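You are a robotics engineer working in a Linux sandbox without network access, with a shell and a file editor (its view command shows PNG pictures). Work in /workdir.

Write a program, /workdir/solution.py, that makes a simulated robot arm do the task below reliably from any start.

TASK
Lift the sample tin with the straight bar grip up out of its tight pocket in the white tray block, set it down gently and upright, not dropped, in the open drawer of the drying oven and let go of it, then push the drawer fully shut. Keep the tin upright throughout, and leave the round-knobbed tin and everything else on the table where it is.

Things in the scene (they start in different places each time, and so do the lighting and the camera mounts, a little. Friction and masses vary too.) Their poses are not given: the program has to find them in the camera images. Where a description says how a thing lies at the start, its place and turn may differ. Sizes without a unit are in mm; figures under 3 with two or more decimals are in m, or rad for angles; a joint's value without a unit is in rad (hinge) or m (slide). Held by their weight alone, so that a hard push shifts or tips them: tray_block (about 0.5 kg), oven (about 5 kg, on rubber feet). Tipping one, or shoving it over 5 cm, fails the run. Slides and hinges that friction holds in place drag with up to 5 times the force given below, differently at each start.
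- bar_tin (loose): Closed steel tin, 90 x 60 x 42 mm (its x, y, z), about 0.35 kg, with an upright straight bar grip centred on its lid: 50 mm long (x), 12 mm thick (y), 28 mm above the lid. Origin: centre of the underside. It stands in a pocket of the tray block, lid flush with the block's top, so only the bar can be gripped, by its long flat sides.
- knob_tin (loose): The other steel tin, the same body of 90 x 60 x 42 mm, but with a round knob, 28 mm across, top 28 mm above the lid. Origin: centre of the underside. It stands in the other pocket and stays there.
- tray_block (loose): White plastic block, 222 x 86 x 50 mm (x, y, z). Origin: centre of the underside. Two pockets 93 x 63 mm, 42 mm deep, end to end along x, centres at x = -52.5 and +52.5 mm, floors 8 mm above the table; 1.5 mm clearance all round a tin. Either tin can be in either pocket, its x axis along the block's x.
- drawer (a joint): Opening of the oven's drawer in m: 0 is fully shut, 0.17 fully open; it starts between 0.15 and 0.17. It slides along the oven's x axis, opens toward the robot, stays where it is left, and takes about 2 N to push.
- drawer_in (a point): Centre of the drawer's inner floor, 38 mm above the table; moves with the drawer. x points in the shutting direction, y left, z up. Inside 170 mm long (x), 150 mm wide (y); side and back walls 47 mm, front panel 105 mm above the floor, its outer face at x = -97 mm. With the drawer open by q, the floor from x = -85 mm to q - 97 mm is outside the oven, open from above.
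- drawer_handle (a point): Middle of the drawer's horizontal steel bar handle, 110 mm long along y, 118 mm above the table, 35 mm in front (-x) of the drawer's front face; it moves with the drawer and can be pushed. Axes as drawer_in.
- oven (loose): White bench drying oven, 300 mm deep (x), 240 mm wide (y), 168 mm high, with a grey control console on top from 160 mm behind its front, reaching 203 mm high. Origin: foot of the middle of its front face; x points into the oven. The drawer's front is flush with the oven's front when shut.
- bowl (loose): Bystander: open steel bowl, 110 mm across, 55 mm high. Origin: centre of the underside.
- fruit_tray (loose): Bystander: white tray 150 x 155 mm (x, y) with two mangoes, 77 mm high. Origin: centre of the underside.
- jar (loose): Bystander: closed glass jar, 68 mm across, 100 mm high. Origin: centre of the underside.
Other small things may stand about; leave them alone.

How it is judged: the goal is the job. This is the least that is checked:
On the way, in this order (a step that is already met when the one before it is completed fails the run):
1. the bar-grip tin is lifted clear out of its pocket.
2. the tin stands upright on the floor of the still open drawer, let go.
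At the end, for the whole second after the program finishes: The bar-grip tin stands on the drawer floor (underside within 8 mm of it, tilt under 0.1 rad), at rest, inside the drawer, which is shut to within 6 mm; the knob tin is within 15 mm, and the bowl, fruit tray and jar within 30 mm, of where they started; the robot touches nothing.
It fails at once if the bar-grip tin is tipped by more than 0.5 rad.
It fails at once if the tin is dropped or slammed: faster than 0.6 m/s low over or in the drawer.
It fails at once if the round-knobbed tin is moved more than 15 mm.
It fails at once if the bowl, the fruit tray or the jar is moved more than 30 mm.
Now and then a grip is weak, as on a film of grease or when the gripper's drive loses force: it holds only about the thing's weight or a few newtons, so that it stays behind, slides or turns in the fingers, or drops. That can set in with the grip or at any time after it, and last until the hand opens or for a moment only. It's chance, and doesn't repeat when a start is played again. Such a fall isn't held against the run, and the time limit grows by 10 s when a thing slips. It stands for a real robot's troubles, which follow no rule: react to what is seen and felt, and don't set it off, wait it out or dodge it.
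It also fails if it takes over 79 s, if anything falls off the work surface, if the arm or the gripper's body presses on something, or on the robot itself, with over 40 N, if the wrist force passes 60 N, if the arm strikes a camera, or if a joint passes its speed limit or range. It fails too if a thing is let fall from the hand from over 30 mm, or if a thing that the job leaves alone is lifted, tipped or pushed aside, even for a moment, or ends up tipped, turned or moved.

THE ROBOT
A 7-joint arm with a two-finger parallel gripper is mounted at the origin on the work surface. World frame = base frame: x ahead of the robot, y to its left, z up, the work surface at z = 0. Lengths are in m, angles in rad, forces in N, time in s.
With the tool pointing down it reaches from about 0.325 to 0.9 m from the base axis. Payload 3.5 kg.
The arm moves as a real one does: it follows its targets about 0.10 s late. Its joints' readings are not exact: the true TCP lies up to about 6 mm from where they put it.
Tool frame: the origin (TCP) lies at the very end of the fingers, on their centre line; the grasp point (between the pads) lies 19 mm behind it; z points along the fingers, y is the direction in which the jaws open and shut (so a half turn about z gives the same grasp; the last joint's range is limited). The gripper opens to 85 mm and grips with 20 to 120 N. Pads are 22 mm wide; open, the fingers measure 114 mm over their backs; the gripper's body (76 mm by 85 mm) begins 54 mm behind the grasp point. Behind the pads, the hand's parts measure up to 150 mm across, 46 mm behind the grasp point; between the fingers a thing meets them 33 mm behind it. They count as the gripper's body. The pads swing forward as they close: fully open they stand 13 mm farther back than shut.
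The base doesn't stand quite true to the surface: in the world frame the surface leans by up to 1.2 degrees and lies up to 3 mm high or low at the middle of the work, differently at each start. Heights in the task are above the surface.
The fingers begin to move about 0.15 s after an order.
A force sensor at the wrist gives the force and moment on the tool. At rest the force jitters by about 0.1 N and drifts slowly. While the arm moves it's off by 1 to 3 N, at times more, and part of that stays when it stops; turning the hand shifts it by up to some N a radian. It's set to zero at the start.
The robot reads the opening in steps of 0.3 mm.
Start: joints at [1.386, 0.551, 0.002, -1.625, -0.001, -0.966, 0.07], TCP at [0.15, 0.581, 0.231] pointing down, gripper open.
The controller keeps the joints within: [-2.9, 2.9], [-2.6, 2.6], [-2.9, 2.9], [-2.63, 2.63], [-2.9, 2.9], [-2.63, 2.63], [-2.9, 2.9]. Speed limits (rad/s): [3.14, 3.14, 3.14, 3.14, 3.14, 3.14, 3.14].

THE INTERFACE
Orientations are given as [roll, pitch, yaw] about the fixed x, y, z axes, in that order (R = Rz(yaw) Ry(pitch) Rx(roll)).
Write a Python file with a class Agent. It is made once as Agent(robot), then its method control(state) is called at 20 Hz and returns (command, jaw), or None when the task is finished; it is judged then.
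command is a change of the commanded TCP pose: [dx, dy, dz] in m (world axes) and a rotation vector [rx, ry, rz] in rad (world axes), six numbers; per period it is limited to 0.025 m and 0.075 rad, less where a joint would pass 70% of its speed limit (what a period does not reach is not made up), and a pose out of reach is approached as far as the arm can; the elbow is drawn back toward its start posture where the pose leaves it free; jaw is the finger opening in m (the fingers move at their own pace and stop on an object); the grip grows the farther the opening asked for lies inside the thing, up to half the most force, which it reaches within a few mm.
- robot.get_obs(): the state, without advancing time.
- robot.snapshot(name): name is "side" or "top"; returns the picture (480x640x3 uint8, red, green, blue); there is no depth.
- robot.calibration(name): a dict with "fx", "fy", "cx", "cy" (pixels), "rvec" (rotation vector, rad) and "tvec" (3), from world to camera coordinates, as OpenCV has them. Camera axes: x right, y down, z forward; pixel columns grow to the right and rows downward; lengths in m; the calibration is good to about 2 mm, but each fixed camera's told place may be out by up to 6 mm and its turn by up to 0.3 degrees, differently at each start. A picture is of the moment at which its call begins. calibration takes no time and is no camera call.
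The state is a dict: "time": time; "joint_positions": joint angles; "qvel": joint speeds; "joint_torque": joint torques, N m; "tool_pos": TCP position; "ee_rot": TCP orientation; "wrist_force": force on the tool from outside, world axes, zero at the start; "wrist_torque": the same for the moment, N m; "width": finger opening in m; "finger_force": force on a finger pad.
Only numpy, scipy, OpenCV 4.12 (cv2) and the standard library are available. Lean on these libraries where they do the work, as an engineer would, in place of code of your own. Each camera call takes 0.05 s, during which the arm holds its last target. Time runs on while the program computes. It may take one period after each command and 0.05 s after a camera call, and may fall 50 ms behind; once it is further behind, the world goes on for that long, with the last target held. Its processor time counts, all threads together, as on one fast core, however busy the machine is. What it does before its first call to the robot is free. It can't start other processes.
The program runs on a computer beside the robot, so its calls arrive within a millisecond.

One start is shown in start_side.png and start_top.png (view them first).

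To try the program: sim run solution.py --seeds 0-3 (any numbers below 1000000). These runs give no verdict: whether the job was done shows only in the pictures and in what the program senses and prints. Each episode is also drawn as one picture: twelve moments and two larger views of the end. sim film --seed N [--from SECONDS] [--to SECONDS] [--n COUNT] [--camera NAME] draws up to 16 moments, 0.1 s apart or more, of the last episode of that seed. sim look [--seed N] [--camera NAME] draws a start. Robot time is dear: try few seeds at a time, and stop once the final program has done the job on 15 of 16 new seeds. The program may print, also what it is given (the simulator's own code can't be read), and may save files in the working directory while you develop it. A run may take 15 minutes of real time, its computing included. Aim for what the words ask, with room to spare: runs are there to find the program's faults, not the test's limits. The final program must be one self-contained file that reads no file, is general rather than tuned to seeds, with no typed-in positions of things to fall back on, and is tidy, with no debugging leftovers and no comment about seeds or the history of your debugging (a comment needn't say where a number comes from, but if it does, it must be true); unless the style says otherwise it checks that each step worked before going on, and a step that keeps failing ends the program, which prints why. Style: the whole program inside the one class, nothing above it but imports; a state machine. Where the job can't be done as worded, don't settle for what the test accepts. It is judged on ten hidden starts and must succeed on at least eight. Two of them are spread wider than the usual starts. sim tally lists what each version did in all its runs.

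```bash
cd /workdir; ls -la; sim --help; nproc; python3 -V
```

View /workdir/start_side.png

View /workdir/start_top.png

```text
total 752
drwxr-xr-x  3 agent agent   4096 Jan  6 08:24 .
drwxr-xr-x 23 root  root    4096 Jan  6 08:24 ..
drwxr-xr-x  2 agent agent   4096 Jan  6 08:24 pics
-rw-r--r--  1 agent agent 382670 Jan  1  1970 start_side.png
-rw-r--r--  1 agent agent 369362 Jan  1  1970 start_top.png
usage: sim [-h] {run,look,film,tally} ...

positional arguments:
  {run,look,film,tally}

options:
  -h, --help            show this help message and exit
4
Python 3.13.15
```

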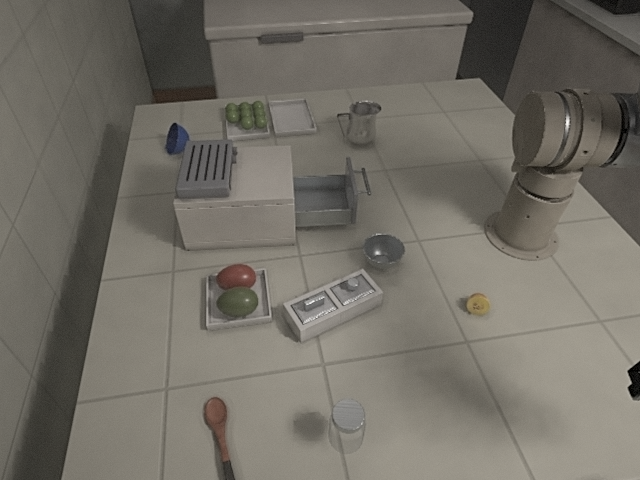

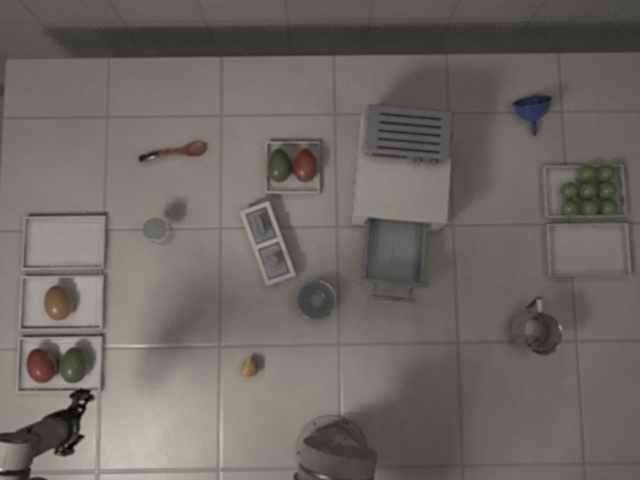

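```bash
cd /workdir; for c in run look film tally; do sim $c --help; done; ls pics; python3 -c "
import cv2,scipy,numpy;print(cv2.__version__,scipy.__version__,numpy.__version__)"; pip list 2>/dev/null; sim tally
```

```text
usage: sim run [-h] [--seeds SEEDS] [--film] program

positional arguments:
  program

options:
  -h, --help     show this help message and exit
  --seeds SEEDS
  --film
usage: sim look [-h] [--seed SEED] [--camera CAMERA]

options:
  -h, --help       show this help message and exit
  --seed SEED
  --camera CAMERA
usage: sim film [-h] [--seed SEED] [--from START] [--to STOP] [--n N]
                [--camera CAMERA]

options:
  -h, --help       show this help message and exit
  --seed SEED
  --from START
  --to STOP
  --n N
  --camera CAMERA
usage: sim tally [-h] [program]

positional arguments:
  program

options:
  -h, --help  show this help message and exit
4.12.0 1.16.1 2.3.5
no runs yet
```

```bash
cd /workdir; mkdir -p data; cat > probe.py <<'E'
import numpy as np, pickle, time, os
class Agent:
    def __init__(s, robot):
        s.r=robot
    def control(s, st):
        d={'st':st}
        for c in ('side','top'):
            d[c+'_cal']=s.r.calibration(c)
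            d[c]=[s.r.snapshot(c) for _ in range(4)]
        n=len(os.listdir('data'))
        pickle.dump(d,open('data/p%03d.pkl'%n,'wb'))
        print(n, st, d['side_cal'], d['top_cal'])
        return None
E
time sim run probe.py --seeds 0-3; ls data pics; time sim look --seed 5; ls pics
```

```text
seed 0: ran (1.7 s)
  peaks (forces smoothed over 0.04 s; joint_speed as a share of its limit): {'wrist_N': 0.18, 'joint_speed': 0.0}
  printed:
    2 {'time': 0.0, 'joint_positions': array([ 1.38582142e+00,  5.51420566e-01,  3.33351479e-03, -1.62997948e+00,
            7.09401477e-05, -9.65547071e-01,  7.03038755e-02]), 'qvel': array([-0.00566262, -0.0014448 , -0.00464892, -0.00032524,  0.00102906,
            0.00516835,  0.00013137]), 'joint_torque': array([-2.02349764e-01, -7.04071106e+01, -5.84475875e+00,  1.69454379e+01,
           -1.21068078e+00, -1.13985639e-01,  6.85661869e-03]), 'tool_pos': array([0.14834822, 0.57833256, 0.22936309]), 'ee_rot': array([-3.14016661,  0.0054651 ,  1.31867258]), 'wrist_force': array([0., 0., 0.]), 'wrist_torque': array([-0.00199967, -0.00129346, -0.00300783]), 'finger_force': 0.0, 'width': 0.085261} {'fx': 463.9646699250486, 'fy': 463.9646699250486, 'cx': 314.84184087992327, 'cy': 241.18271773321575, 'rvec': array([ 0.28887699,  2.81185544, -1.17687689]), 'tvec': array([ 0.56516784, -0.02031486,  1.31590143])} {'fx': 574.6607124442243, 'fy': 574.6607124442243, 'cx': 319.01018930184557, 'cy': 245.6719223366088, 'rvec': array([ 2.16237687, -2.14008577,  0.12319741]), 'tvec': array([0.00570079, 0.58330808, 1.57286202])}
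seed 1: ran (1.7 s)
  peaks (forces smoothed over 0.04 s; joint_speed as a share of its limit): {'wrist_N': 0.14, 'joint_speed': 0.0}
  printed:
    1 {'time': 0.0, 'joint_positions': array([ 1.38609137e+00,  5.51421506e-01,  3.36078592e-03, -1.63005747e+00,
            1.47522003e-04, -9.65620737e-01,  7.02994356e-02]), 'qvel': array([-0.00578832, -0.00017752,  0.00193671,  0.00224762,  0.00183421,
            0.00330769,  0.00135196]), 'joint_torque': array([-1.17663772e+00, -6.94271025e+01, -6.02218732e+00,  1.71859634e+01,
           -1.27028054e+00, -5.03551855e-02,  6.73232096e-03]), 'tool_pos': array([0.1481436 , 0.57831233, 0.22933151]), 'ee_rot': array([-3.14010041,  0.00562273,  1.31892692]), 'wrist_force': array([0., 0., 0.]), 'wrist_torque': array([ 0.00296815, -0.006791  ,  0.00200919]), 'finger_force': 0.0, 'width': 0.085261} {'fx': 463.9646699250486, 'fy': 463.9646699250486, 'cx': 314.84184087992327, 'cy': 241.18271773321575, 'rvec': array([ 0.33188326,  2.76392359, -1.19840617]), 'tvec': array([ 0.54203087, -0.01937085,  1.33507644])} {'fx': 574.6607124442243, 'fy': 574.6607124442243, 'cx': 319.01018930184557, 'cy': 245.6719223366088, 'rvec': array([ 2.18891992, -2.15490361,  0.14304815]), 'tvec': array([-0.00417414,  0.58687596,  1.55983774])}
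seed 2: ran (1.7 s)
  peaks (forces smoothed over 0.04 s; joint_speed as a share of its limit): {'wrist_N': 0.24, 'joint_speed': 0.0}
  printed:
    0 {'time': 0.0, 'joint_positions': array([ 1.38574110e+00,  5.60369989e-01,  3.24084711e-03, -1.62456799e+00,
            4.58875323e-05, -9.65511338e-01,  7.03012397e-02]), 'qvel': array([-0.00034478,  0.00070866,  0.00031026, -0.00227906,  0.00054037,
            0.00140743,  0.00051076]), 'joint_torque': array([ 1.08170056e-01, -6.74318066e+01, -5.77834100e+00,  1.87682555e+01,
           -1.20035176e+00, -1.32164715e-01, -1.20554991e-03]), 'tool_pos': array([0.14881725, 0.5802842 , 0.22575475]), 'ee_rot': array([-3.14045578,  0.0089557 ,  1.31851904]), 'wrist_force': array([0., 0., 0.]), 'wrist_torque': array([ 0.00074752,  0.00389986, -0.00212401]), 'finger_force': 0.0, 'width': 0.085261} {'fx': 463.9646699250486, 'fy': 463.9646699250486, 'cx': 314.84184087992327, 'cy': 241.18271773321575, 'rvec': array([ 0.27243828,  2.80605647, -1.17431596]), 'tvec': array([ 0.55800708, -0.01302486,  1.32402037])} {'fx': 574.6607124442243, 'fy': 574.6607124442243, 'cx': 319.01018930184557, 'cy': 245.6719223366088, 'rvec': array([ 2.13771074, -2.13754906,  0.09807747]), 'tvec': array([0.03885903, 0.57613634, 1.55103945])}
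seed 3: ran (1.7 s)
  peaks (forces smoothed over 0.04 s; joint_speed as a share of its limit): {'wrist_N': 0.35, 'joint_speed': 0.0}
  printed:
    3 {'time': 0.0, 'joint_positions': array([ 1.38548013e+00,  5.60288280e-01,  3.07466993e-03, -1.62994542e+00,
           -4.69548736e-05, -9.65447260e-01,  7.03021266e-02]), 'qvel': array([-1.31166127e-03, -3.37231585e-04, -2.46765594e-03, -1.04164631e-03,
           -7.35414452e-04, -1.03465791e-03, -6.40314945e-05]), 'joint_torque': array([ 1.39083712e+00, -6.69238647e+01, -5.31014348e+00,  1.69016896e+01,
           -1.12476293e+00, -1.02844863e-01,  8.39848746e-03]), 'tool_pos': array([0.14853481, 0.57725013, 0.22412263]), 'ee_rot': array([-3.14098531,  0.01416322,  1.31817292]), 'wrist_force': array([0., 0., 0.]), 'wrist_torque': array([-0.00197544, -0.00274621, -0.00419944]), 'finger_force': 0.0, 'width': 0.085261} {'fx': 463.9646699250486, 'fy': 463.9646699250486, 'cx': 314.84184087992327, 'cy': 241.18271773321575, 'rvec': array([ 0.33586914,  2.8094602 , -1.16945303]), 'tvec': array([ 0.54345047, -0.06213678,  1.3242041 ])} {'fx': 574.6607124442243, 'fy': 574.6607124442243, 'cx': 319.01018930184557, 'cy': 245.6719223366088, 'rvec': array([ 2.17361291, -2.14221345,  0.11573907]), 'tvec': array([-0.00343017,  0.56103283,  1.58678998])}
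4 run
data:
p000.pkl
p001.pkl
p002.pkl
p003.pkl

pics:
picture: /workdir/pics/look_1.png
look_1.png

real	0m14.017s
user	0m0.031s
sys	0m0.008s

real	0m3.554s
user	0m0.031s
sys	0m0.004s
```

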